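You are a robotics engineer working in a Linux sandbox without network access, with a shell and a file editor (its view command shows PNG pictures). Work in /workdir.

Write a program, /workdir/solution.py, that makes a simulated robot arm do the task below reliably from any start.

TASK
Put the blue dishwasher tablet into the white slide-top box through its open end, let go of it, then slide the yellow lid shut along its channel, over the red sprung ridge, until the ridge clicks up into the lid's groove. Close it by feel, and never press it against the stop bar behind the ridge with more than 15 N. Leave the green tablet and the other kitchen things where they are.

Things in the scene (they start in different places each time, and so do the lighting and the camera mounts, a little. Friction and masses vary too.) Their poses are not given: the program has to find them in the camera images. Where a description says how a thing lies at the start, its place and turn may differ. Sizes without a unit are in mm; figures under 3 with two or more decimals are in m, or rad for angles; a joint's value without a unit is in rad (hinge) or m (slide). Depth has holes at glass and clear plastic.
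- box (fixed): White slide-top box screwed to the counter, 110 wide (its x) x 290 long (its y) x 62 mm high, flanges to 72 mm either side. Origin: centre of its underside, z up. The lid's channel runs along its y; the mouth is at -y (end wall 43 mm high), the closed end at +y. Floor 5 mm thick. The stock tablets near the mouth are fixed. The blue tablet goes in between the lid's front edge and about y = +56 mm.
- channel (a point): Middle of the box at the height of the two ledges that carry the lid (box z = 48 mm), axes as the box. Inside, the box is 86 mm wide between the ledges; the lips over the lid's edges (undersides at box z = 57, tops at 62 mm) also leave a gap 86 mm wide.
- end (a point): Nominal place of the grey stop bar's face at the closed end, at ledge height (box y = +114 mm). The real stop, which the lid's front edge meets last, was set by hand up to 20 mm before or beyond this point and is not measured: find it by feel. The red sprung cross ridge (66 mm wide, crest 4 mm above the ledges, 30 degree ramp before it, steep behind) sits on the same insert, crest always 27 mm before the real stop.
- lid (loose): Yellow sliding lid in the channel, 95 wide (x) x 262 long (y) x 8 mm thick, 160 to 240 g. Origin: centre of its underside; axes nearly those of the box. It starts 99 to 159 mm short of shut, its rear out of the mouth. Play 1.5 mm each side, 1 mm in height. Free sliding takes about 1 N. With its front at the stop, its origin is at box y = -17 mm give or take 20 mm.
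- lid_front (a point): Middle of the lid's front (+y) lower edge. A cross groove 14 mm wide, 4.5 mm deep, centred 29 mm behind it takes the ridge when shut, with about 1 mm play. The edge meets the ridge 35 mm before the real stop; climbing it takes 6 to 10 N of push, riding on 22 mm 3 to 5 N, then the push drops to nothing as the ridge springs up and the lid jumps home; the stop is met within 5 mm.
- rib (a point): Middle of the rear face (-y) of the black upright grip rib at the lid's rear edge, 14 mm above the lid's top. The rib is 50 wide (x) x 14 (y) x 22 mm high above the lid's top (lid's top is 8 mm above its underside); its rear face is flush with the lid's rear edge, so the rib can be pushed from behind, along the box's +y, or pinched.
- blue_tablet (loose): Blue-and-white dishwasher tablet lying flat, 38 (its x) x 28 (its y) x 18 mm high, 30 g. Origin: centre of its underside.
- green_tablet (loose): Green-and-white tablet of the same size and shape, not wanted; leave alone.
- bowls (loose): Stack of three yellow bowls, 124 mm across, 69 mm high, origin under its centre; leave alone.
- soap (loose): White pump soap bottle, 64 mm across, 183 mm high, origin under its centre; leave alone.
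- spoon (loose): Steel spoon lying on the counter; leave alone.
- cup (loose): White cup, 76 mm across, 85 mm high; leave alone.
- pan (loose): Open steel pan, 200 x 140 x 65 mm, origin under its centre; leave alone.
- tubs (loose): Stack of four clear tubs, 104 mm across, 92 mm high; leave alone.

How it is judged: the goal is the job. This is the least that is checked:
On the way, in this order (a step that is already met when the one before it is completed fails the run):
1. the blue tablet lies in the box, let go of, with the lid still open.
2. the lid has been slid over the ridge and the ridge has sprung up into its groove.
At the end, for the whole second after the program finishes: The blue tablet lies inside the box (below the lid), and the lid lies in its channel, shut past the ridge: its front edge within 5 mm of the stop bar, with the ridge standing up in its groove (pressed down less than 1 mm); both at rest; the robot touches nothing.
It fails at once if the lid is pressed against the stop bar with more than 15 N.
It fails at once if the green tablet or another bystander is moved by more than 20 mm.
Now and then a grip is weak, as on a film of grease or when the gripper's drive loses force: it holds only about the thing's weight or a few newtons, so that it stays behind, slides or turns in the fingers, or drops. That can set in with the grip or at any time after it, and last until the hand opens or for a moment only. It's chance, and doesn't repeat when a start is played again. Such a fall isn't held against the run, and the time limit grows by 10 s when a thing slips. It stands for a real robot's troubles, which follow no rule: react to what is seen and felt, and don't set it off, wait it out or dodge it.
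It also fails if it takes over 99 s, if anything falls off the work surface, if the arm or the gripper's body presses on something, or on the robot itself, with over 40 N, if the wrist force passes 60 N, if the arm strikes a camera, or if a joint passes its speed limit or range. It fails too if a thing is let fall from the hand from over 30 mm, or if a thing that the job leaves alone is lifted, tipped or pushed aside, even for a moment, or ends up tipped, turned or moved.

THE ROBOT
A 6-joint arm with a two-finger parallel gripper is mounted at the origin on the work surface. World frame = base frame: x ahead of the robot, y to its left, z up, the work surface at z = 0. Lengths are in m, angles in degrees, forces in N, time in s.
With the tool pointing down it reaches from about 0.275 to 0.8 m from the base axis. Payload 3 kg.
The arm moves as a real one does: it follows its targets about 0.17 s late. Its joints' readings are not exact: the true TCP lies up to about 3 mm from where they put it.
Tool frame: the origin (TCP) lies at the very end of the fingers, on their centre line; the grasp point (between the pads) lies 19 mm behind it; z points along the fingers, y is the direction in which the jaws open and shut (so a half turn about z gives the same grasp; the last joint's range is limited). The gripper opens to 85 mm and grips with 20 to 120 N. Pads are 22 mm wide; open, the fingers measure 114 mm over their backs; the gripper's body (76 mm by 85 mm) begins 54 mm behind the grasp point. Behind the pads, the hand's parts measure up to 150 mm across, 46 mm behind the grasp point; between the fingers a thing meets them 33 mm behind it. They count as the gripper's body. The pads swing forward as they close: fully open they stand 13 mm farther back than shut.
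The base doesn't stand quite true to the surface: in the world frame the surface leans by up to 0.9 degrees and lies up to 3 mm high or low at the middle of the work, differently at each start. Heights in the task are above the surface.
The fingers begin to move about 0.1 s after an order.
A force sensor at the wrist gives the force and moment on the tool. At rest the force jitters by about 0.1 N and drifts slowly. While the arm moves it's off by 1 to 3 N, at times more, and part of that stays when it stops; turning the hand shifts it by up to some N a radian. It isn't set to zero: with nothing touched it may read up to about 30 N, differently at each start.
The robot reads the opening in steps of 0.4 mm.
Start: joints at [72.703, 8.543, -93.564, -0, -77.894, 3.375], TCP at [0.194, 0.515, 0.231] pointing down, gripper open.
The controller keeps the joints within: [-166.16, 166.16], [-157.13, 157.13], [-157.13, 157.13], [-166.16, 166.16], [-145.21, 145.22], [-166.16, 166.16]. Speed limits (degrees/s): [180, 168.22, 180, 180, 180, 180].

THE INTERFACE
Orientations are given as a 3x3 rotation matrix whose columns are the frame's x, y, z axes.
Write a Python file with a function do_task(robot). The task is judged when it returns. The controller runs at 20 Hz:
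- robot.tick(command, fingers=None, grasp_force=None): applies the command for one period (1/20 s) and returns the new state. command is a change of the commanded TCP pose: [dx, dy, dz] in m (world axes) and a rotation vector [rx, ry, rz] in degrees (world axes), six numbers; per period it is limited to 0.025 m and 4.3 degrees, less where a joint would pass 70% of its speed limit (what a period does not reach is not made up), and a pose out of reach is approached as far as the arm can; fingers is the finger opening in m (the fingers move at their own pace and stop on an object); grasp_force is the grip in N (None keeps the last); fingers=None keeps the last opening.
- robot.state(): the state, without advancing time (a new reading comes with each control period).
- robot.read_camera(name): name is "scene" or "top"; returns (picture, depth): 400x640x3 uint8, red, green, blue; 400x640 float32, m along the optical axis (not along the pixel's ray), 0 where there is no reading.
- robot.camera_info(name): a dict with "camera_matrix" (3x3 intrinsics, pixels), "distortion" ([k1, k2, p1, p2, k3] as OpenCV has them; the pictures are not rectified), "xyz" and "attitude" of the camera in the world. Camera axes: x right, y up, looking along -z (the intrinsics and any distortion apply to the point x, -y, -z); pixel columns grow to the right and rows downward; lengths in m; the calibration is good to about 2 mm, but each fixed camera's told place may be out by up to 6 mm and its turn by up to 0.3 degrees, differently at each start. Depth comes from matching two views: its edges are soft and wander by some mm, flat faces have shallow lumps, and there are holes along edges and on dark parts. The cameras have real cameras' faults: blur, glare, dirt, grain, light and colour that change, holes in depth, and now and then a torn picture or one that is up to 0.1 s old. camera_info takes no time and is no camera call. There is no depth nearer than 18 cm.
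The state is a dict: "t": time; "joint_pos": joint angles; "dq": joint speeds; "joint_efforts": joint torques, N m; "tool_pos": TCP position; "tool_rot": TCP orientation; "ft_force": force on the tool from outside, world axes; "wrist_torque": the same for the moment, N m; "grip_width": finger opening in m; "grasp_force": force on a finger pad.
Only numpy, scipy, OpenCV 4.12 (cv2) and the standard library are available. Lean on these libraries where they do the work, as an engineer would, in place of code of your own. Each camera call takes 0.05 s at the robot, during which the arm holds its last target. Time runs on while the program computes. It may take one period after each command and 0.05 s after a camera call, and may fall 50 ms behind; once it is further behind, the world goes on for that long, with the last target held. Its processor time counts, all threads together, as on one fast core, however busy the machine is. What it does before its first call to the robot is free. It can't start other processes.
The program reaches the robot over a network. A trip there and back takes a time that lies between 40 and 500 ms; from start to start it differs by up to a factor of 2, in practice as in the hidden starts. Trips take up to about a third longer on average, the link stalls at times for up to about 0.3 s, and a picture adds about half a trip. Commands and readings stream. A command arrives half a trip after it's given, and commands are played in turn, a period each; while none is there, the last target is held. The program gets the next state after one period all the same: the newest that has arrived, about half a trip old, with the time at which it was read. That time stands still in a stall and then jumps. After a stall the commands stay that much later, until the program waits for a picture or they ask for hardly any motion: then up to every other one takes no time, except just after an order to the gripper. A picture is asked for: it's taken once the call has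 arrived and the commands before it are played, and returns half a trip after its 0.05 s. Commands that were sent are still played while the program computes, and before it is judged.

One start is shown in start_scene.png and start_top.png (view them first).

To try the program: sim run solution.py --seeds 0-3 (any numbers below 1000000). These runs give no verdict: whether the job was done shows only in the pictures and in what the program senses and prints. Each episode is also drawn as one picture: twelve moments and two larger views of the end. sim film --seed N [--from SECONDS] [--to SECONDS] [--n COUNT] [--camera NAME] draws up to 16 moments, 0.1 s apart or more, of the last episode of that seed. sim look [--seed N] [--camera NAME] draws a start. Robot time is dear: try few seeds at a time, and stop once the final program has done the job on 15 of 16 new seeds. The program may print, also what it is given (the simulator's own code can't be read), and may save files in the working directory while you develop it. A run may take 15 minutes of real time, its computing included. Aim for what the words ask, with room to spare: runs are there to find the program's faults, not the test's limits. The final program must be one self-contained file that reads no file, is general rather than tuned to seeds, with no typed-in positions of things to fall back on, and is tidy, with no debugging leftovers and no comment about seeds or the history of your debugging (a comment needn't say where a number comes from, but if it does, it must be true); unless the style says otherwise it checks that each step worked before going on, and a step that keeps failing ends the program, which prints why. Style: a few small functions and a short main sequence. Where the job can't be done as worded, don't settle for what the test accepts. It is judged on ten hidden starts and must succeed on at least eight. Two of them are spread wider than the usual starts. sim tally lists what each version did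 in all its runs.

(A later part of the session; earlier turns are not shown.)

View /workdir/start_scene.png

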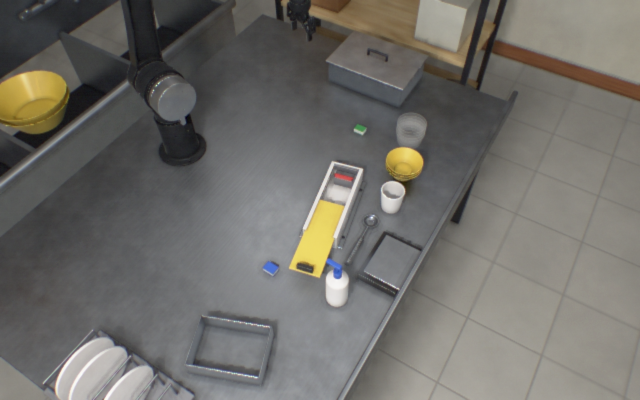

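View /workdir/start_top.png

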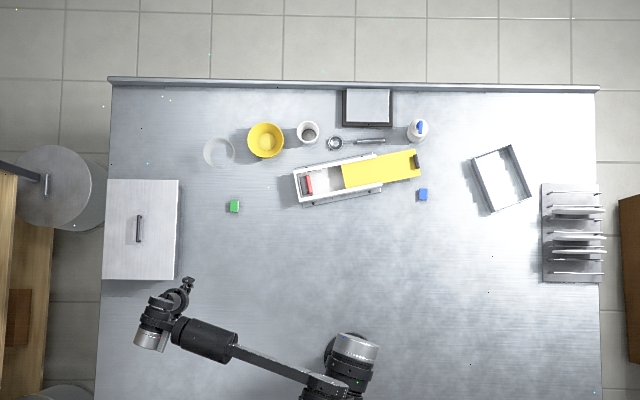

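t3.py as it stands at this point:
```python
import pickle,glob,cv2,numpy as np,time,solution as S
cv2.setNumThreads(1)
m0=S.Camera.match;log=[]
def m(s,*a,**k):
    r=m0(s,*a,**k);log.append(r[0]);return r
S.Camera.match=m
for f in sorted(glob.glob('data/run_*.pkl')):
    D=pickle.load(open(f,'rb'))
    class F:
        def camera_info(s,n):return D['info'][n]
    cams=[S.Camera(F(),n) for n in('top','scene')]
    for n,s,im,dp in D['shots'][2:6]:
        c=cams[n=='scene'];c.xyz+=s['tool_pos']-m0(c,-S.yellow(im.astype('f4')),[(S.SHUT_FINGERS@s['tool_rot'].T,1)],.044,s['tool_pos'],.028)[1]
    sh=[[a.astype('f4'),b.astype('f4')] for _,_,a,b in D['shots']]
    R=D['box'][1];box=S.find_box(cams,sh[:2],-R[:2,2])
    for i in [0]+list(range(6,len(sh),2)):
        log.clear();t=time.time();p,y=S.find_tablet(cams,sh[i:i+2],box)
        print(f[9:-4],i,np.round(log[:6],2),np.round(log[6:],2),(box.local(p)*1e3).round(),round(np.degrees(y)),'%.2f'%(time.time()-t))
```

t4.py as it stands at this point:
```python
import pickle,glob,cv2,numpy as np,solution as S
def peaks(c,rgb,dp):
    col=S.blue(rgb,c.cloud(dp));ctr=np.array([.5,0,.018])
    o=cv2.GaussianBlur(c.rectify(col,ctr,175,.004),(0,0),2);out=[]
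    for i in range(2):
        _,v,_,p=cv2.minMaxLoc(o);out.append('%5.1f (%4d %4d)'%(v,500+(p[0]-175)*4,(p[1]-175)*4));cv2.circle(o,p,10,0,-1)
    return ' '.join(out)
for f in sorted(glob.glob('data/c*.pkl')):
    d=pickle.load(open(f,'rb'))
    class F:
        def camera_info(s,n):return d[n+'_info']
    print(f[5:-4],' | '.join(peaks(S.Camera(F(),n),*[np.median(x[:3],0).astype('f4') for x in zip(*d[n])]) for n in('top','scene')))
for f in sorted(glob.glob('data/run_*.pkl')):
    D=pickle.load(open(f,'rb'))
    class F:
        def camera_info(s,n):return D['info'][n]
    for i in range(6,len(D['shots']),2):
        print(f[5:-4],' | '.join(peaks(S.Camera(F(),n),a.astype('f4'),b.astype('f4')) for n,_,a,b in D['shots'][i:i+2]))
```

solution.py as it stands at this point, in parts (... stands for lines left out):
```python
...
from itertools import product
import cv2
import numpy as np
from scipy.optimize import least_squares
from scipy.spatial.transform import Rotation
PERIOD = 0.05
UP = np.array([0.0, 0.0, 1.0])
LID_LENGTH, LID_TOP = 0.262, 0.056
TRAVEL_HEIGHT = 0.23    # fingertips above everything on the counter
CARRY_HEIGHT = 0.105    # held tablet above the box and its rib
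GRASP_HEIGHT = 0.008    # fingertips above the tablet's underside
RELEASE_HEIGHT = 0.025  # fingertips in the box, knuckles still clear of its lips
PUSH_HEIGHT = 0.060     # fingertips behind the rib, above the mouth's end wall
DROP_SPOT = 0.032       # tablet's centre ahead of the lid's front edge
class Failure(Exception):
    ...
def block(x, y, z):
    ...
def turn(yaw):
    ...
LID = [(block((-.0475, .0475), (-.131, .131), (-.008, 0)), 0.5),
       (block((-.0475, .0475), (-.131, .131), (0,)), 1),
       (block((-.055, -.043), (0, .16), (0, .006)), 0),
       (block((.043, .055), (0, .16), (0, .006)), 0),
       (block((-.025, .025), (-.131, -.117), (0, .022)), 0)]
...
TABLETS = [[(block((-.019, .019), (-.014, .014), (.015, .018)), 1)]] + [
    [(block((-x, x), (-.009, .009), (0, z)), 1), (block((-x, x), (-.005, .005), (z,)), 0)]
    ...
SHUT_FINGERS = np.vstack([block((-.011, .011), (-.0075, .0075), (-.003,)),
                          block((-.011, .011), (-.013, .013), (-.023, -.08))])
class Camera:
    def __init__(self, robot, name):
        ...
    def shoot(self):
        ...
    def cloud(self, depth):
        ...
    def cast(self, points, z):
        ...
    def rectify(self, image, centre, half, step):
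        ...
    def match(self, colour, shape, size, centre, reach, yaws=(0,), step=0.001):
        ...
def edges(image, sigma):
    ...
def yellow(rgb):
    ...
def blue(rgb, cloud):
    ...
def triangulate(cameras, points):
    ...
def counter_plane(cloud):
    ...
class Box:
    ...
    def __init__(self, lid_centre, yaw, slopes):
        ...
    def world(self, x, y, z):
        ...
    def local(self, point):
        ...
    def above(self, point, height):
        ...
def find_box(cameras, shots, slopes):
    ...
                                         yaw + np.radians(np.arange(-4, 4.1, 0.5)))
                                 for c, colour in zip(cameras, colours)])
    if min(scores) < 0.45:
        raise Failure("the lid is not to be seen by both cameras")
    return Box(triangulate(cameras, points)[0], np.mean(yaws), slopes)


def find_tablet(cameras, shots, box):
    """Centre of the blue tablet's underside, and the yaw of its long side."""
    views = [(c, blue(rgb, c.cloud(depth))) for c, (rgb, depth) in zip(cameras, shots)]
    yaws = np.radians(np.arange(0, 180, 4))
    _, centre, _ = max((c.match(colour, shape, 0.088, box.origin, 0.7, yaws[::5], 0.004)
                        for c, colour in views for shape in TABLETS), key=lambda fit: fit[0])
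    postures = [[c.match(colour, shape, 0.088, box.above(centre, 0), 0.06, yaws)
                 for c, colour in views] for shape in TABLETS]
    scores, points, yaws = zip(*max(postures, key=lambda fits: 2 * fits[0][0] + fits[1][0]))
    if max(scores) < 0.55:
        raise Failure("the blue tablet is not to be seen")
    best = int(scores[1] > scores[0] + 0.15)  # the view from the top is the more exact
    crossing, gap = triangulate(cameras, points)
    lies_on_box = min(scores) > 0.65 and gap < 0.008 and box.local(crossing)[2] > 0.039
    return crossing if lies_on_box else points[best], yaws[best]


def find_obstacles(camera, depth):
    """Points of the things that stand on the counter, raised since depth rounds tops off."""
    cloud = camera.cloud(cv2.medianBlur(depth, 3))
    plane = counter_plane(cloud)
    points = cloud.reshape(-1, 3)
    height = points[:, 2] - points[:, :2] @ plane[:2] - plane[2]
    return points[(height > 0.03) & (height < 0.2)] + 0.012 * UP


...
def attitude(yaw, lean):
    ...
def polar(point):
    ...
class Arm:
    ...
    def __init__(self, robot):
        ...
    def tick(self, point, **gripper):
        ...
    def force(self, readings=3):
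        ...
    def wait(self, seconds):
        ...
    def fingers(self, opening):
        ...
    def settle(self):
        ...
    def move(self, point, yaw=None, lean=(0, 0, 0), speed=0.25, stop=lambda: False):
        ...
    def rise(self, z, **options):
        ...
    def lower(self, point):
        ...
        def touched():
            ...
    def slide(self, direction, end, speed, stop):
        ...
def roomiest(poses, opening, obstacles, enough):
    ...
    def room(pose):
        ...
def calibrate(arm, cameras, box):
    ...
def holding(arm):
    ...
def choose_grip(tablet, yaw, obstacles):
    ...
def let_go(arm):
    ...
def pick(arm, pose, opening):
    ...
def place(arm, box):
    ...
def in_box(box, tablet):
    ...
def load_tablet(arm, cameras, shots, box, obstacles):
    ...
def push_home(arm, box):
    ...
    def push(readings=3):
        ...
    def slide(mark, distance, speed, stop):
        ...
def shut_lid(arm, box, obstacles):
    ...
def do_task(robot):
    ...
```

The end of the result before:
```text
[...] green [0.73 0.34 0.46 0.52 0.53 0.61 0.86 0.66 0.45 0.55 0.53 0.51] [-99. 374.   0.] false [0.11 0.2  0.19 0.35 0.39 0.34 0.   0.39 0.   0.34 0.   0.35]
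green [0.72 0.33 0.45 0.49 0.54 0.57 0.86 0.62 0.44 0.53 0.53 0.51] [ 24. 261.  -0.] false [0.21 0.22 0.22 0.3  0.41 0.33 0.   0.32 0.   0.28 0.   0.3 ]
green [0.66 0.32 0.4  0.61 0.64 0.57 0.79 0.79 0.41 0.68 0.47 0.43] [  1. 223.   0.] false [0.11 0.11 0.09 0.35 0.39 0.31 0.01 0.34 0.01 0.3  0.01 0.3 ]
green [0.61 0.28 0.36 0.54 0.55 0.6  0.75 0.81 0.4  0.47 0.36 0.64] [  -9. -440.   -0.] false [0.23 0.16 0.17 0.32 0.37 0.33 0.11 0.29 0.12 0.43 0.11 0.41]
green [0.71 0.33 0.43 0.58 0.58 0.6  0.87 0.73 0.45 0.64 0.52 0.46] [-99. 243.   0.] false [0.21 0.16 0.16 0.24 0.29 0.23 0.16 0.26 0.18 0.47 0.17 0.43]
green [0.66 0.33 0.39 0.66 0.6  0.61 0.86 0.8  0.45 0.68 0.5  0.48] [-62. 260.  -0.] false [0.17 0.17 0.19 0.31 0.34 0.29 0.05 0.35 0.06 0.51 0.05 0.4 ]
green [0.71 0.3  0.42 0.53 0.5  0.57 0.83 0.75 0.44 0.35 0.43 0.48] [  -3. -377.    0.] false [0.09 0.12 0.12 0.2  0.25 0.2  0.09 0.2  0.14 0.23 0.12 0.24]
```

```bash
cd /workdir; python3 - <<'E'
s=open('solution.py').read()
a=s.index('def find_tablet(');b=s.index('def find_obstacles')
s=s[:a]+'''def bluest_spot(views, z, step=0.004, half=195):
    """The place within the arm's reach, at the height z, that the cameras together see bluest."""
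    seen = sum(camera.rectify(colour, z * UP, half, step) for camera, colour in views)
    reach = cv2.circle(np.zeros(seen.shape, np.uint8), (half, half), half, 1, cv2.FILLED)
    cell = cv2.minMaxLoc(cv2.GaussianBlur(seen, (0, 0), 2), reach)[3]
    return np.r_[(np.array(cell) - half) * step, z]


def find_tablet(cameras, shots, box):
    """Centre of the blue tablet's underside, and the yaw of its long side."""
    views = [(c, blue(rgb, c.cloud(depth))) for c, (rgb, depth) in zip(cameras, shots)]
    centre = box.above(bluest_spot(views, box.origin[2] + 0.018), 0)
    postures = [[c.match(colour, shape, 0.088, centre, 0.06, np.radians(np.arange(0, 180, 4)))
                 for c, colour in views] for shape in TABLETS]
    scores, points, yaws = zip(*max(postures, key=lambda fits: 2 * fits[0][0] + fits[1][0]))
    if max(scores) < 0.55:
        raise Failure("the blue tablet is not to be seen")
    best = int(scores[1] > scores[0] + 0.15)  # the view from the top is the more exact
    crossing, gap = triangulate(cameras, points)
    _, y, z = box.local(crossing)
    lies_on_top = min(scores) > 0.5 and gap < 0.008 and z > 0.039 and not 0 < y < 0.055
    return crossing if lies_on_top else points[best], yaws[best]


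'''+s[b:]
open('solution.py','w').write(s)
E
python3 t3.py;  python3 t2.py | cut -c1-250 | sed 's/\[\[.*\]\]//'; cat solution.py
```

```text
227946 0 [0.87 0.91 0.45 0.45 0.54 0.44] [] [  17. -370.    0.] 100 0.23
227946 6 [0.65 0.83 0.41 0.41 0.55 0.53] [] [  -6. -144.   55.] 96 0.22
227946 8 [0.85 0.77 0.4  0.54 0.44 0.62] [] [ 1. 33. -0.] 172 0.22
234553 0 [0.87 0.86 0.45 0.73 0.51 0.46] [] [-140.  217.    0.] 40 0.23
234553 6 [0.61 0.46 0.67 0.74 0.66 0.59] [] [-162.   53.    0.] 80 0.22
234553 8 [0.68 0.55 0.7  0.58 0.69 0.47] [] [ 1. 32.  0.] 68 0.23
243045 0 [0.77 0.89 0.39 0.47 0.42 0.53] [] [ -57. -563.    0.] 164 0.23
243045 6 [0.83 0.53 0.46 0.44 0.55 0.48] [] [ 0. 28. -0.] 68 0.23
243088 0 [0.86 0.84 0.48 0.46 0.52 0.67] [] [147. 304.   0.] 96 0.23
243088 6 [0.83 0.38 0.44 0.54 0.5  0.47] [] [26. 31. -0.] 164 0.22
247174 0 [0.87 0.9  0.46 0.5  0.54 0.61] [] [-216. -575.    0.] 136 0.22
247174 6 [0.87 0.53 0.48 0.5  0.47 0.51] [] [-1. 34. -0.] 116 0.23
254585 0 [0.87 0.89 0.46 0.5  0.51 0.61] [] [-148. -539.    0.] 68 0.23
254585 6 [0.87 0.52 0.44 0.6  0.52 0.44] [] [ 3. 33. -0.] 8 0.23
271178 0 [0.85 0.87 0.44 0.46 0.52 0.44] [] [-317. -528.    0.] 124 0.22
271178 6 [0.87 0.43 0.46 0.41 0.45 0.39] [] [ 6. 30. -0.] 100 0.22
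c0_238680  green [0.78 0.81 0.4  0.45 0.45 0.43] [ -28. -398.   -0.] false [0.   0.39 0.   0.36 0.   0.34]
c1_266933  green [0.83 0.74 0.45 0.46 0.44 0.47] [ 72. 273.   0.] false [0.   0.34 0.   0.29 0.   0.21]
c2_219434  green [0.86 0.82 0.45 0.69 0.53 0.5 ] [-115.  335.    0.] false [0.   0.3  0.   0.25 0.   0.23]
c3_252398  green [0.71 0.56 0.37 0.47 0.45 0.47] [-109.  251.   -0.] false [0.   0.32 0.   0.31 0.   0.21]
c4_244893  green [0.86 0.83 0.47 0.52 0.44 0.65] [ -41. -405.    0.] false [0.   0.42 0.   0.38 0.   0.36]
c5_258507  green [0.87 0.64 0.49 0.48 0.45 0.73] [   9. -516.   -0.] false [0.   0.32 0.   0.28 0.   0.2 ]
cx_212641  green [0.87 0.81 0.48 0.41 0.51 0.4 ] [  25. -371.   -0.] false [0.   0.3  0.   0.27 0.   0.22]
cx_222014  green [0.87 0.78 0.43 0.68 0.54 0.47] [-94. 226.   0.] false [0.   0.32 0.   0.28 0.   0.24]
cx_225778  green [0.79 0.74 0.45 0.43 0.42 0.63] [-97. 195.   0.] false [0.   0.41 0.   0.37 0.   0.28]
cx_227946  green [0.83 0.76 0.43 0.58 0.46 0.49] [-85. 418.   0.] false [0.   0.23 0.   0.19 0.   0.17]
cx_234553  green [0.77 0.81 0.39 0.44 0.48 0.49] [ 138. -410.    0.] false [0.   0.2  0.   0.19 0.   0.16]
cx_243045  green [0.83 0.74 0.46 0.49 0.46 0.48] [-245.  325.    0.] false [0.   0.33 0.   0.31 0.   0.27]
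cx_243088  green [0.86 0.86 0.44 0.46 0.55 0.53] [  31. -421.    0.] false [0.   0.32 0.   0.28 0.   0.19]
cx_245401  green [0.75 0.88 0.42 0.43 0.45 0.43] [   7. -387.   -0.] false [0.   0.37 0.   0.33 0.   0.28]
cx_247174  green [0.86 0.73 0.46 0.56 0.51 0.48] [ 41. 238.  -0.] false [0.   0.32 0.   0.26 0.   0.25]
cx_251164  green [0.76 0.66 0.39 0.37 0.38 0.5 ] [ -11. -303.   -0.] false [0.   0.26 0.   0.26 0.   0.23]
cx_254585  green [0.85 0.8  0.46 0.49 0.47 0.52] [ -1. 292.   0.] false [0.   0.32 0.   0.29 0.   0.25]
cx_263519  green [0.86 0.66 0.45 0.55 0.53 0.51] [-99. 374.   0.] false [0.   0.35 0.   0.26 0.   0.23]
cx_271178  green [0.86 0.62 0.44 0.53 0.53 0.51] [ 24. 261.   0.] false [0.   0.43 0.   0.4  0.   0.37]
cx_279884  green [0.79 0.79 0.41 0.69 0.47 0.43] [  1. 224.   0.] false [0.03 0.31 0.05 0.27 0.05 0.25]
cx_291509  green [0.75 0.81 0.4  0.47 0.36 0.64] [  -9. -440.   -0.] false [0.   0.38 0.   0.38 0.   0.29]
cx_297973  green [0.87 0.73 0.44 0.64 0.52 0.46] [-99. 243.   0.] false [0.   0.35 0.   0.3  0.   0.23]
cx_299412  green [0.86 0.79 0.45 0.68 0.5  0.48] [-62. 261.  -0.] false [0.   0.32 0.   0.3  0.   0.25]
cx_301089  green [0.82 0.74 0.44 0.35 0.43 0.48] [  -4. -378.    0.] false [0.   0.26 0.   0.24 0.   0.2 ]
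"""Put the blue tablet into the slide-top box and push the lid shut by feel.

The cameras are first corrected against the fingertips, shown over the yellow lid.
Lengths are in m, angles in rad, forces in N.
"""
from itertools import product

import cv2
import numpy as np
from scipy.optimize import least_squares
from scipy.spatial.transform import Rotation

PERIOD = 0.05
UP = np.array([0.0, 0.0, 1.0])
LID_LENGTH, LID_TOP = 0.262, 0.056
TRAVEL_HEIGHT = 0.23    # fingertips above everything on the counter
CARRY_HEIGHT = 0.105    # held tablet above the box and its rib
GRASP_HEIGHT = 0.008    # fingertips above the tablet's underside
RELEASE_HEIGHT = 0.025  # fingertips in the box, knuckles still clear of its lips
PUSH_HEIGHT = 0.060     # fingertips behind the rib, above the mouth's end wall
DROP_SPOT = 0.032       # tablet's centre ahead of the lid's front edge


class Failure(Exception):
    """A step did not work and the job cannot go on."""


def block(x, y, z):
    """Corners of the block that spans the three ranges."""
    return np.array(list(product(x, y, z)))


def turn(yaw):
    return Rotation.from_rotvec(yaw * UP)


# Shapes are convex parts, painted in order, each with its share of the sought colour.
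LID = [(block((-.0475, .0475), (-.131, .131), (-.008, 0)), 0.5),
       (block((-.0475, .0475), (-.131, .131), (0,)), 1),
       (block((-.055, -.043), (0, .16), (0, .006)), 0),
       (block((.043, .055), (0, .16), (0, .006)), 0),
       (block((-.025, .025), (-.131, -.117), (0, .022)), 0)]
# The tablet is white between two blue faces. It lies flat or, after a fall, on a side or an end.
TABLETS = [[(block((-.019, .019), (-.014, .014), (.015, .018)), 1)]] + [
    [(block((-x, x), (-.009, .009), (0, z)), 1), (block((-x, x), (-.005, .005), (z,)), 0)]
    for x, z in ((.019, .028), (.014, .038))]
# In the pictures the fingers seem to end 3 mm short of the TCP.
SHUT_FINGERS = np.vstack([block((-.011, .011), (-.0075, .0075), (-.003,)),
                          block((-.011, .011), (-.013, .013), (-.023, -.08))])


# ---------------------------------------------------------------- seeing

class Camera:
    def __init__(self, robot, name):
        info = robot.camera_info(name)
        self.robot, self.name = robot, name
        self.matrix, self.distortion = info["camera_matrix"], info["distortion"]
        self.xyz = np.array(info["xyz"], float)
        self.axes = info["attitude"] * [1, -1, -1]

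    def shoot(self):
        """Picture and depth, each the median of three so that a torn frame drops out."""
        frames = zip(*[self.robot.read_camera(self.name) for _ in range(3)])
        return [np.median(f, axis=0).astype(np.float32) for f in frames]

    def cloud(self, depth):
        """World point of each pixel, NaN where there is no reading."""
        pixels = np.indices(depth.shape, np.float32)[::-1].reshape(2, -1).T
        rays = cv2.undistortPoints(pixels.copy(), self.matrix, self.distortion)[:, 0]
        rays = np.c_[rays, np.ones(len(rays))].reshape(*depth.shape, 3) @ self.axes.T
        return self.xyz + rays * np.where(depth > 0, depth, np.nan)[..., None]

    def cast(self, points, z):
        """Where the lines of sight through the points meet the height z."""
        rays = points - self.xyz
        return self.xyz + rays * (z - self.xyz[2]) / rays[..., 2:]

    def rectify(self, image, centre, half, step):
        """The image as seen on a level square of 2 * half + 1 cells around centre."""
        corner = centre - [half * step, half * step, 0]
        grid = self.axes.T @ np.c_[[step, 0, 0], [0, step, 0], corner - self.xyz]
        maps = cv2.initUndistortRectifyMap(self.matrix, self.distortion, np.linalg.inv(grid),
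                                           np.eye(3), (2 * half + 1,) * 2, cv2.CV_32FC1)
        return cv2.remap(image, *maps, cv2.INTER_CUBIC)

    def match(self, colour, shape, size, centre, reach, yaws=(0,), step=0.001):
        """Best fit (score 0..1, place, yaw) of a shape within reach of centre, at its height."""
        half = round(size / 2 / step)
        seen = self.rectify(colour, centre, half + round(reach / step), step)
        power = cv2.blur(seen ** 2, (2 * half + 1,) * 2)[half:-half, half:-half]
        norm = (2 * half + 1) * np.sqrt(power + 4)  # the 4 keeps mere grain from scoring
        fits = []
        for yaw in yaws:
            model = np.zeros((2 * half + 1,) * 2, np.uint8)
            for corners, share in shape:
                cells = (self.cast(centre + turn(yaw).apply(corners), centre[2]) - centre) / step
                hull = cv2.convexHull(np.int32(16 * (cells[:, :2] + half)))
                cv2.fillConvexPoly(model, hull, int(255 * share), cv2.LINE_AA, 4)
            model = edges(cv2.GaussianBlur(np.float32(model), (0, 0), 0.002 / step), 0.008 / step)
            scores = cv2.matchTemplate(seen, model / np.linalg.norm(model), cv2.TM_CCORR) / norm
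            _, score, _, cell = cv2.minMaxLoc(scores)
            fits.append((score, centre + np.r_[np.array(cell) - len(scores) // 2, 0] * step, yaw))
        return max(fits, key=lambda fit: fit[0])


def edges(image, sigma):
    return image - cv2.GaussianBlur(image, (0, 0), sigma, borderType=cv2.BORDER_REPLICATE)


def yellow(rgb):
    return edges((rgb[..., 0] + rgb[..., 1]) / 2 - rgb[..., 2], 2.5)


def blue(rgb, cloud):
    """Blueness beyond the light's own tint, blanked around tall things such as the soap's pump."""
    tall = cv2.dilate(np.uint8(cloud[..., 2] > 0.12), np.ones((31, 31), np.uint8))
    tint = rgb[..., 2] - rgb[..., :2].max(axis=2)
    return edges(np.maximum(tint, np.median(tint)), 2.5) * (tall == 0)


def triangulate(cameras, points):
    """The point nearest to each camera's line of sight, and the gap between the two lines."""
    a, b = (p - c.xyz for c, p in zip(cameras, points))
    s, t = np.linalg.lstsq(np.c_[a, -b], points[1] - points[0], rcond=None)[0]
    a, b = points[0] + s * a, points[1] + t * b
    return (a + b) / 2, np.linalg.norm(a - b)


def counter_plane(cloud):
    """Slopes and height (a, b, c) of the counter z = a x + b y + c, as depth has it."""
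    points = cloud[::4, ::4].reshape(-1, 3)
    points = points[(np.hypot(points[:, 0], points[:, 1]) < 0.75) & (points[:, 0] > 0.1)
                    & (abs(points[:, 2]) < 0.04)]
    return least_squares(lambda p: points[:, :2] @ p[:2] + p[2] - points[:, 2], np.zeros(3),
                         loss="cauchy", f_scale=0.005).x


class Box:
    """Frame on the counter under the open lid's front edge; y is the way the lid shuts."""

    def __init__(self, lid_centre, yaw, slopes):
        self.yaw = yaw
        self.rotation = Rotation.from_rotvec([slopes[1], -slopes[0], 0]) * turn(yaw)
        self.across, self.along, _ = self.rotation.as_matrix().T
        self.origin = lid_centre + self.rotation.apply([0, LID_LENGTH / 2, -LID_TOP])

    def world(self, x, y, z):
        return self.origin + self.rotation.apply([x, y, z])

    def local(self, point):
        return self.rotation.inv().apply(point - self.origin)

    def above(self, point, height):
        """The point at that height over the counter."""
        return self.world(*self.local(point)[:2], height)


def find_box(cameras, shots, slopes):
    colours = [yellow(rgb) for rgb, _ in shots]
    _, centre, yaw = max((c.match(colour, LID, 0.32, np.array([0.5, 0, LID_TOP]), 0.35,
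                                  np.radians(np.arange(0, 360, 4)), 0.005)
                          for c, colour in zip(cameras, colours)), key=lambda fit: fit[0])
    scores, points, yaws = zip(*[c.match(colour, LID, 0.32, centre, 0.04,
                                         yaw + np.radians(np.arange(-4, 4.1, 0.5)))
                                 for c, colour in zip(cameras, colours)])
    if min(scores) < 0.45:
        raise Failure("the lid is not to be seen by both cameras")
    return Box(triangulate(cameras, points)[0], np.mean(yaws), slopes)


def bluest_spot(views, z, step=0.004, half=195):
    """The place within the arm's reach, at the height z, that the cameras together see bluest."""
    seen = sum(camera.rectify(colour, z * UP, half, step) for camera, colour in views)
    reach = cv2.circle(np.zeros(seen.shape, np.uint8), (half, half), half, 1, cv2.FILLED)
    cell = cv2.minMaxLoc(cv2.GaussianBlur(seen, (0, 0), 2), reach)[3]
    return np.r_[(np.array(cell) - half) * step, z]


def find_tablet(cameras, shots, box):
    """Centre of the blue tablet's underside, and the yaw of its long side."""
    views = [(c, blue(rgb, c.cloud(depth))) for c, (rgb, depth) in zip(cameras, shots)]
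    centre = box.above(bluest_spot(views, box.origin[2] + 0.018), 0)
    postures = [[c.match(colour, shape, 0.088, centre, 0.06, np.radians(np.arange(0, 180, 4)))
                 for c, colour in views] for shape in TABLETS]
    scores, points, yaws = zip(*max(postures, key=lambda fits: 2 * fits[0][0] + fits[1][0]))
    if max(scores) < 0.55:
        raise Failure("the blue tablet is not to be seen")
    best = int(scores[1] > scores[0] + 0.15)  # the view from the top is the more exact
    crossing, gap = triangulate(cameras, points)
    _, y, z = box.local(crossing)
    lies_on_top = min(scores) > 0.5 and gap < 0.008 and z > 0.039 and not 0 < y < 0.055
    return crossing if lies_on_top else points[best], yaws[best]


def find_obstacles(camera, depth):
    """Points of the things that stand on the counter, raised since depth rounds tops off."""
    cloud = camera.cloud(cv2.medianBlur(depth, 3))
    plane = counter_plane(cloud)
    points = cloud.reshape(-1, 3)
    height = points[:, 2] - points[:, :2] @ plane[:2] - plane[2]
    return points[(height > 0.03) & (height < 0.2)] + 0.012 * UP


# ---------------------------------------------------------------- moving

def attitude(yaw, lean):
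    """Tool pointing down with its jaws opening along yaw, then leaned by a rotation vector."""
    return Rotation.from_rotvec(lean) * turn(yaw + np.pi / 2) * Rotation.from_rotvec([np.pi, 0, 0])


def polar(point):
    return np.array([np.hypot(point[0], point[1]), np.arctan2(point[1], point[0]), point[2]])


class Arm:
    """Keeps track of the commanded pose and moves it smoothly."""

    def __init__(self, robot):
        self.robot, self.state = robot, robot.state()
        self.forces = [self.state["ft_force"]]
        self.point = self.home = np.array(self.state["tool_pos"])
        self.rotation = Rotation.from_matrix(self.state["tool_rot"])
        jaws = self.state["tool_rot"][:, 1]
        self.yaw, self.lean = np.arctan2(jaws[1], jaws[0]), np.zeros(3)

    def tick(self, point, **gripper):
        rotation = attitude(self.yaw, self.lean)
        twist = (rotation * self.rotation.inv()).as_rotvec(degrees=True)
        self.state = self.robot.tick(np.r_[point - self.point, twist], **gripper)
        self.point, self.rotation = point, rotation
        self.forces.append(self.state["ft_force"])

    def force(self, readings=3):
        return np.mean(self.forces[-readings:], axis=0)

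    def wait(self, seconds):
        for _ in range(round(seconds / PERIOD)):
            self.tick(self.point)

    def fingers(self, opening):
        self.tick(self.point, fingers=opening, grasp_force=25)

    def settle(self):
        """Wait until the arm has caught up with its commands."""
        for _ in range(60):
            self.tick(self.point)
            if (np.linalg.norm(self.state["tool_pos"] - self.point) < 0.004
                    and np.abs(self.state["dq"]).max() < 0.4):
                return
        raise Failure("the arm does not reach its target")

    def move(self, point, yaw=None, lean=(0, 0, 0), speed=0.25, stop=lambda: False):
        """Swing about the base to a pose; returns False if stop() cut the move short."""
        start, goal = np.r_[polar(self.point), self.yaw, self.lean], np.r_[polar(point), 0, lean]
        yaws = (self.yaw if yaw is None else yaw) + np.pi * np.arange(-4, 5)
        yaws = yaws[abs(goal[1] - yaws - np.pi / 2) < 2.4]  # within the last joint's range
        goal[3] = yaws[np.argmin(abs(yaws - self.yaw))]
        change = goal - start
        length = np.linalg.norm(change[:3] * [1, max(start[0], goal[0]), 1])
        duration = max(length / speed, np.linalg.norm(change[3:]) / 0.9,
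                       abs(change[3] - change[1]) / 1.1, 0.3)
        for u in np.linspace(0, 1, int(duration / PERIOD) + 2)[1:]:
            pose = start + change * u * u * (3 - 2 * u)
            self.yaw, self.lean = pose[3], pose[4:]
            self.tick(turn(pose[1]).apply([pose[0], 0, pose[2]]))
            if stop():
                return False
        return True

    def rise(self, z, **options):
        return self.move(np.r_[self.point[:2], z], lean=self.lean, **options)

    def lower(self, point):
        """Go down to point, the last stretch slowly; returns False if something is in the way."""
        self.settle()
        zero = self.force()

        def touched():
            return np.linalg.norm(self.force(1) - zero) > 7

        if (self.move(point + 0.02 * UP, lean=self.lean, speed=0.08, stop=touched)
                and self.move(point, lean=self.lean, speed=0.015, stop=touched)):
            self.wait(0.5)
        if not touched():
            return True
        self.rise(self.state["tool_pos"][2] + 0.008)  # the joints take up about 5 mm on reversing
        self.wait(0.6)
        return False

    def slide(self, direction, end, speed, stop):
        """Creep in a direction until level with the point end; returns False if stop() came first."""
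        while (end - self.point) @ direction > 0:
            self.tick(self.point + speed * PERIOD * direction)
            if stop():
                return False
        return True


def roomiest(poses, opening, obstacles, enough):
    """Of the poses (point, yaw, lean), the first with enough room for the hand, else the best."""
    half = opening / 2
    parts = np.array([[0.011, half + 0.015, 0], [0.02, half + 0.032, 0.045],  # half x, half y, start
                      [0.02, max(half + 0.045, 0.064), 0.07], [0.038, 0.043, 0.073]])

    def room(pose):
        local = attitude(*pose[1:]).inv().apply(obstacles - pose[0])[:, None]
        outside = np.dstack([abs(local[..., :2]) - parts[:, :2], local[..., 2] + parts[:, 2]])
        distance = np.linalg.norm(np.maximum(outside, 0), axis=2) + np.minimum(outside.max(2), 0)
        return np.sort(distance.min(axis=1))[:10].mean()

    return max(poses, key=lambda pose: min(room(pose), enough))


# ---------------------------------------------------------------- the steps

def calibrate(arm, cameras, box):
    """Shift each camera until it sees the shut fingertips where the arm says they are."""
    arm.fingers(0)
    lean = -0.7 * box.across  # keeps the wrist out of the top camera's view
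    arm.move(box.world(0, -0.1, 0.18), box.yaw, lean)
    for attempt, y in enumerate((-0.1, -0.14, -0.18, -0.07)):
        arm.move(box.world(0, y, LID_TOP + 0.032), lean=lean, speed=0.12)
        arm.settle()
        tip = arm.state["tool_pos"]
        shape = [(SHUT_FINGERS @ arm.state["tool_rot"].T, 1)]
        errors = []
        for camera in cameras:
            score, seen, _ = camera.match(-yellow(camera.shoot()[0]), shape, 0.044, tip, 0.028)
            if score > 0.5:
                camera.xyz += tip - seen
                errors.append(np.linalg.norm(tip - seen))
        if attempt and len(errors) == len(cameras) and max(errors) < 0.004:
            arm.rise(0.15)
            return
    raise Failure("the cameras do not find the fingertips over the lid")


def holding(arm):
    return 0.012 < arm.state["grip_width"] < 0.042


def choose_grip(tablet, yaw, obstacles):
    """Pose and opening to grip the tablet across its width, or its length if that has more room."""
    obstacles = obstacles[np.linalg.norm((obstacles - tablet)[:, :2], axis=1) > 0.025]
    poses = [(tablet + GRASP_HEIGHT * UP, jaws, lean * turn(jaws).apply([1, 0, 0]))
             for lean in (0, 0.25, -0.25) for jaws in (yaw + np.pi / 2, yaw)]
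    pose = roomiest(poses, 0.05, obstacles, enough=0.012)
    return pose, 0.054 if pose[1] == yaw else 0.046


def let_go(arm):
    arm.fingers(arm.state["grip_width"] + 0.007)
    arm.wait(0.7)


def pick(arm, pose, opening):
    point, yaw, lean = pose
    arm.fingers(opening)
    arm.move(np.r_[point[:2], 0.2], yaw, lean)
    arm.rise(point[2] + 0.08)
    if not arm.lower(point):
        return False
    arm.fingers(0)
    arm.wait(0.9)
    if not holding(arm):
        let_go(arm)
        return False
    return arm.rise(CARRY_HEIGHT, speed=0.1, stop=lambda: not holding(arm))


def place(arm, box):
    """Bring the tablet in from the robot's side, away from the soap, and let go in the opening."""
    for x in (-0.12 * np.sign(box.across @ box.origin), 0):
        if not arm.move(box.world(x, DROP_SPOT, CARRY_HEIGHT), box.yaw, speed=0.2,
                        stop=lambda: not holding(arm)):
            return False
    for _ in range(2):
        arm.lower(box.world(0, DROP_SPOT, RELEASE_HEIGHT))
        if box.local(arm.point)[2] < RELEASE_HEIGHT + 0.013:
            let_go(arm)
            return True
    raise Failure("the hand does not go down into the box")


def in_box(box, tablet):
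    x, y, z = box.local(tablet)
    return abs(x) < 0.043 and -0.01 < y < 0.12 and z < 0.025


def load_tablet(arm, cameras, shots, box, obstacles):
    """Pick and place until the cameras see the tablet in the box."""
    tablet, yaw = find_tablet(cameras, shots, box)
    for _ in range(3):
        pose, opening = choose_grip(tablet, yaw, obstacles)
        if not (pick(arm, pose, opening) and place(arm, box)):
            print("the tablet slipped or something was in the way; looking for it again")
        arm.rise(arm.point[2] + 0.05, speed=0.07)
        arm.rise(TRAVEL_HEIGHT)
        arm.move(arm.home)
        arm.settle()
        tablet, yaw = find_tablet(cameras, [c.shoot() for c in cameras], box)
        if in_box(box, tablet):
            return
    raise Failure("the tablet is still not in the box after three tries")


def push_home(arm, box):
    """Slide the lid up to the ridge, over it until it clicks, and lightly against the stop."""
    zero = arm.force(4)

    def push(readings=3):
        return (zero - arm.force(readings)) @ box.along

    def slide(mark, distance, speed, stop):
        return arm.slide(box.along, mark + distance * box.along, speed, stop)

    rear = box.world(0, -LID_LENGTH, 0)
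    if not slide(rear, 0.036, 0.02, lambda: push(1) > 6):
        raise Failure("the lid jams in its channel")
    if slide(rear, 0.127, 0.008, lambda: push(1) > 3.5):
        raise Failure("the ridge is not to be felt")
    ridge = arm.state["tool_pos"]  # the stop lies about 32 mm beyond this
    if not slide(ridge, 0.02, 0.005, lambda: push() > 14):
        raise Failure("the lid does not climb the ridge")
    riding = push(10)
    slide(ridge, 0.031, 0.0025, lambda: push() < min(riding - 1.5, riding / 2))
    arm.wait(0.7)
    free = push()
    if free > riding - 1.5:
        raise Failure("the ridge did not click")
    if slide(ridge, 0.038, 0.001, lambda: push(1) > free + 2):
        raise Failure("there is no stop bar behind the click")


def shut_lid(arm, box, obstacles):
    """Push the rib from behind with the shut fingertips, then back away."""
    start = box.world(0, -LID_LENGTH - 0.024, PUSH_HEIGHT)
    poses = [(start, box.yaw + np.pi / 2, lean * box.along) for lean in (0, -0.25, 0.25)]
    tall = obstacles[box.local(obstacles)[:, 2] > 0.11]
    passed = np.clip((tall - start) @ box.along, 0, 0.18)  # what stands beside the stroke counts too
    _, yaw, lean = roomiest(poses, 0, tall - np.outer(passed, box.along), enough=0.03)
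    arm.fingers(0)
    arm.move(np.r_[start[:2], TRAVEL_HEIGHT], yaw, lean)
    arm.rise(start[2] + 0.06)
    if not arm.lower(start):
        raise Failure("something is in the way behind the lid")
    try:
        push_home(arm, box)
    finally:
        arm.move(arm.point - 0.015 * box.along, lean=lean, speed=0.04)
        arm.rise(0.14)
        arm.settle()


def do_task(robot):
    arm = Arm(robot)
    cameras = [Camera(robot, "top"), Camera(robot, "scene")]
    shots = [camera.shoot() for camera in cameras]
    slopes = np.mean([counter_plane(c.cloud(s[1])) for c, s in zip(cameras, shots)], axis=0)[:2]
    try:
        calibrate(arm, cameras, find_box(cameras, shots, slopes))
        box = find_box(cameras, shots, slopes)
        obstacles = find_obstacles(cameras[1], shots[1][1])
        load_tablet(arm, cameras, shots, box, obstacles)
        shut_lid(arm, box, obstacles)
        print("the tablet is in the box and the lid is shut")
    except Failure as failure:
        print("stopped:", failure)
```

```bash
cd /workdir; python3 - <<'E'
s=open('solution.py').read()
def rep(a,b):
    global s
    assert s.count(a)==1,a
    s=s.replace(a,b)
def between(a,b,new):
    global s
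    s=s[:s.index(a)]+new+s[s.index(b):]
between("def polar(","class Arm","")
between("    def move(","    def rise(",'''    def move(self, point, yaw=None, lean=(0, 0, 0), speed=0.25, stop=lambda: False):
        """Go straight to a pose, skirting the base; returns False if stop() cut the move short."""
        yaws = (self.yaw if yaw is None else yaw) + np.pi * np.arange(-4, 5)
        last_joint = np.arctan2(point[1], point[0]) - yaws - np.pi / 2
        yaw = min(yaws[abs(last_joint) < 2.4], key=lambda y: abs(y - self.yaw))
        start = np.r_[self.point, self.yaw, self.lean]
        change = np.r_[point, yaw, lean] - start
        least_radius = min(0.33, np.hypot(*start[:2]), np.hypot(*point[:2]))
        duration = max(np.linalg.norm(change[:3]) / speed, np.linalg.norm(change[3:]) / 0.7, 0.3)
        for u in np.linspace(0, 1, int(duration / PERIOD) + 2)[1:]:
            pose = start + change * u * u * (3 - 2 * u)
            pose[:2] *= max(1, least_radius / np.hypot(*pose[:2]))
            self.yaw, self.lean = pose[3], pose[4:]
            self.tick(pose[:3])
            if stop():
                return False
        return True

''')
rep("""    def wait(self, seconds):
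        for _ in range(round(seconds / PERIOD)):
            self.tick(self.point)
""","""    def wait(self, seconds, until=lambda: False):
        \"\"\"Hold still for that long at most; returns whether until() came true.\"\"\"
        for _ in range(round(seconds / PERIOD)):
            self.tick(self.point)
            if until():
                return True
        return False
""")
between("    def settle(","    def move(",'''    def settle(self):
        """Wait until the arm has caught up with its commands."""
        if not self.wait(3, lambda: np.linalg.norm(self.state["tool_pos"] - self.point) < 0.004
                         and np.abs(self.state["dq"]).max() < 0.4):
            raise Failure("the arm does not reach its target")

''')
rep("    arm.wait(0.9)\n","    arm.wait(2, until=lambda: arm.state[\"grip_width\"] < opening - 0.004)\n    arm.wait(0.4)\n")
rep("arm.rise(0.15)","arm.rise(TRAVEL_HEIGHT)")
rep("np.r_[point[:2], 0.2]","np.r_[point[:2], TRAVEL_HEIGHT]")
rep("if max(scores) < 0.55:","if sum(scores) < 0.6:")
rep("    arm.rise(point[2] + 0.08)\n","    arm.rise(point[2] + 0.09)\n")
open('solution.py','w').write(s)
E
python3 - <<'E'
import pickle,glob,cv2,numpy as np,solution as S
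for f in sorted(glob.glob('data/c*.pkl')):
    d=pickle.load(open(f,'rb'))
    class F:
        def camera_info(s,n):return d[n+'_info']
    o=[]
    for n in('top','scene'):
        P=S.Camera(F(),n).cloud(np.median([b for a,b in d[n][:3]],0).astype('f4')).reshape(-1,3)
        a=(P[:,0]>.64)&(P[:,0]<.82)&(P[:,1]>-.33)&(P[:,1]<-.13);b=(P[:,0]>.35)&(P[:,0]<.63)&(P[:,1]>-.55)&(P[:,1]<.35)
        o+=[int(np.sort(P[a,2])[-10]*1e3),int(P[b,2].max()*1e3)]
    print(o,end=' ')
E
cat solution.py tail.py > dev.py; sim run dev.py --seeds 0,11 
```

```text
[160, 80, 164, 74] [166, 100, 169, 76] [160, 84, 165, 73] [168, 91, 181, 88] [145, 79, 174, 72] [167, 97, 177, 88] [161, 88, 168, 75] [169, 86, 172, 74] [155, 79, 162, 64] [164, 79, 166, 65] [165, 76, 164, 78] [174, 96, 177, 81] [164, 84, 169, 78] [151, 100, 175, 84] [166, 84, 178, 72] [158, 71, 169, 79] [160, 90, 164, 77] [158, 83, 169, 76] [140, 71, 175, 79] [151, 87, 166, 69] [159, 95, 165, 70] [154, 85, 169, 79] [169, 95, 169, 74] [180, 101, 173, 91] seed 0: ran (35.92 s, 1.06 s of it while the program computed)
  peaks (forces smoothed over 0.04 s; joint_speed as a share of its limit): {'wrist_N': 9.97, 'joint_speed': 0.23}
  printed:
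      2.0-  2.3 find_box origin [624.1 161.5  18.1] yaw 343.5
       cal top 0.86 [4. 4.]
       cal scene 0.79 [-6.  7.]
       cal top 0.87 [ 0. -1.]
       cal scene 0.72 [ 0. -1.]
      2.3- 11.7 calibrate None w 0.0 gf 0.0
     11.7- 11.9 find_box origin [623.8 160.6   7.4] yaw 343.5
       tab top 0.85 [ 536. -241.    3.]
       tab scene 0.82 [ 536. -244.    3.]
       tab top 0.45 [ 539. -242.    3.]
       tab scene 0.42 [ 529. -242.    3.]
       tab top 0.5 [ 537. -241.    3.]
       tab scene 0.38 [ 527. -237.    3.]
     11.9- 12.2 find_tablet [ 536. -241.    3.] local [  29.7 -409.8    0. ] yaw 164
     12.2- 12.2 roomiest choice 0
     12.2- 20.5 pick True w 27.3 gf 25.7
     20.5- 27.8 place True w 34.1 gf 0.0
       tab top 0.0 [-476.  456.   16.]
       tab scene 0.38 [-409.  477.   16.]
       tab top 0.0 [-476.  456.   16.]
       tab scene 0.34 [-411.  480.   16.]
       tab top 0.0 [-476.  456.   16.]
       tab scene 0.29 [-400.  463.   16.]
    stopped: the blue tablet is not to be seen
       force pick [ 2.6  1.6 10.9]
       force place [2.2 2.3 1.4]
       joints [ -21.    5. -105.  -31.  -98.  -54.] [ 73.  41. -73.   0. -55.   3.]
    data/run_252398.pkl
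seed 11: ran (60.19 s, 1.16 s of it while the program computed)
  peaks (forces smoothed over 0.04 s; joint_speed as a share of its limit): {'wrist_N': 11.26, 'joint_speed': 0.39}
  printed:
      1.5-  1.8 find_box origin [489.4 154.8 -11.6] yaw 344.2
       cal top 0.8 [-11.   3.]
       cal scene 0.7 [-7. -8.]
       cal top 0.82 [ 1. -1.]
       cal scene 0.72 [1. 1.]
      1.8-  9.6 calibrate None w 0.0 gf 0.0
      9.6-  9.9 find_box origin [499.6 153.8  -0.6] yaw 344.2
       tab top 0.8 [ 436. -273.    2.]
       tab scene 0.9 [ 436. -269.    2.]
       tab top 0.47 [ 435. -273.    2.]
       tab scene 0.5 [ 425. -263.    2.]
       tab top 0.46 [ 436. -271.    2.]
       tab scene 0.66 [ 430. -267.    2.]
      9.9- 10.1 find_tablet [ 436. -273.    2.] local [  54.7 -428.1    0. ] yaw 68
     10.1- 10.2 roomiest choice 0
     10.2- 17.2 pick True w 27.3 gf 26.2
     17.2- 24.4 place True w 34.1 gf 0.0
       tab top 0.9 [513. 183.  -1.]
       tab scene 0.61 [507. 196.  -1.]
       tab top 0.47 [513. 185.  -1.]
       tab scene 0.42 [507. 204.  -1.]
       tab top 0.51 [512. 183.  -1.]
       tab scene 0.51 [508. 203.  -1.]
     29.7- 29.9 find_tablet [513. 183.  -1.] local [ 5.  31.7 -0. ] yaw 72
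     29.9- 29.9 roomiest choice 0
     36.3- 57.2 push_home y -145.3
    the tablet is in the box and the lid is shut
       force pick [ 1.9  1.7 13.5]
       force place [1.3 1.4 1.6]
       force push_home [2.7 8.8 1.7]
       stop force 3.7
       joints [ -28.  -22. -123.  -29.  -95.  -97.] [ 73.  27. -94.   0. -52.  22.]
    data/run_225778.pkl
seed 0 drawn, picture: /workdir/pics/film_40_0.png
seed 11 drawn, picture: /workdir/pics/film_40_11.png
2 run
```

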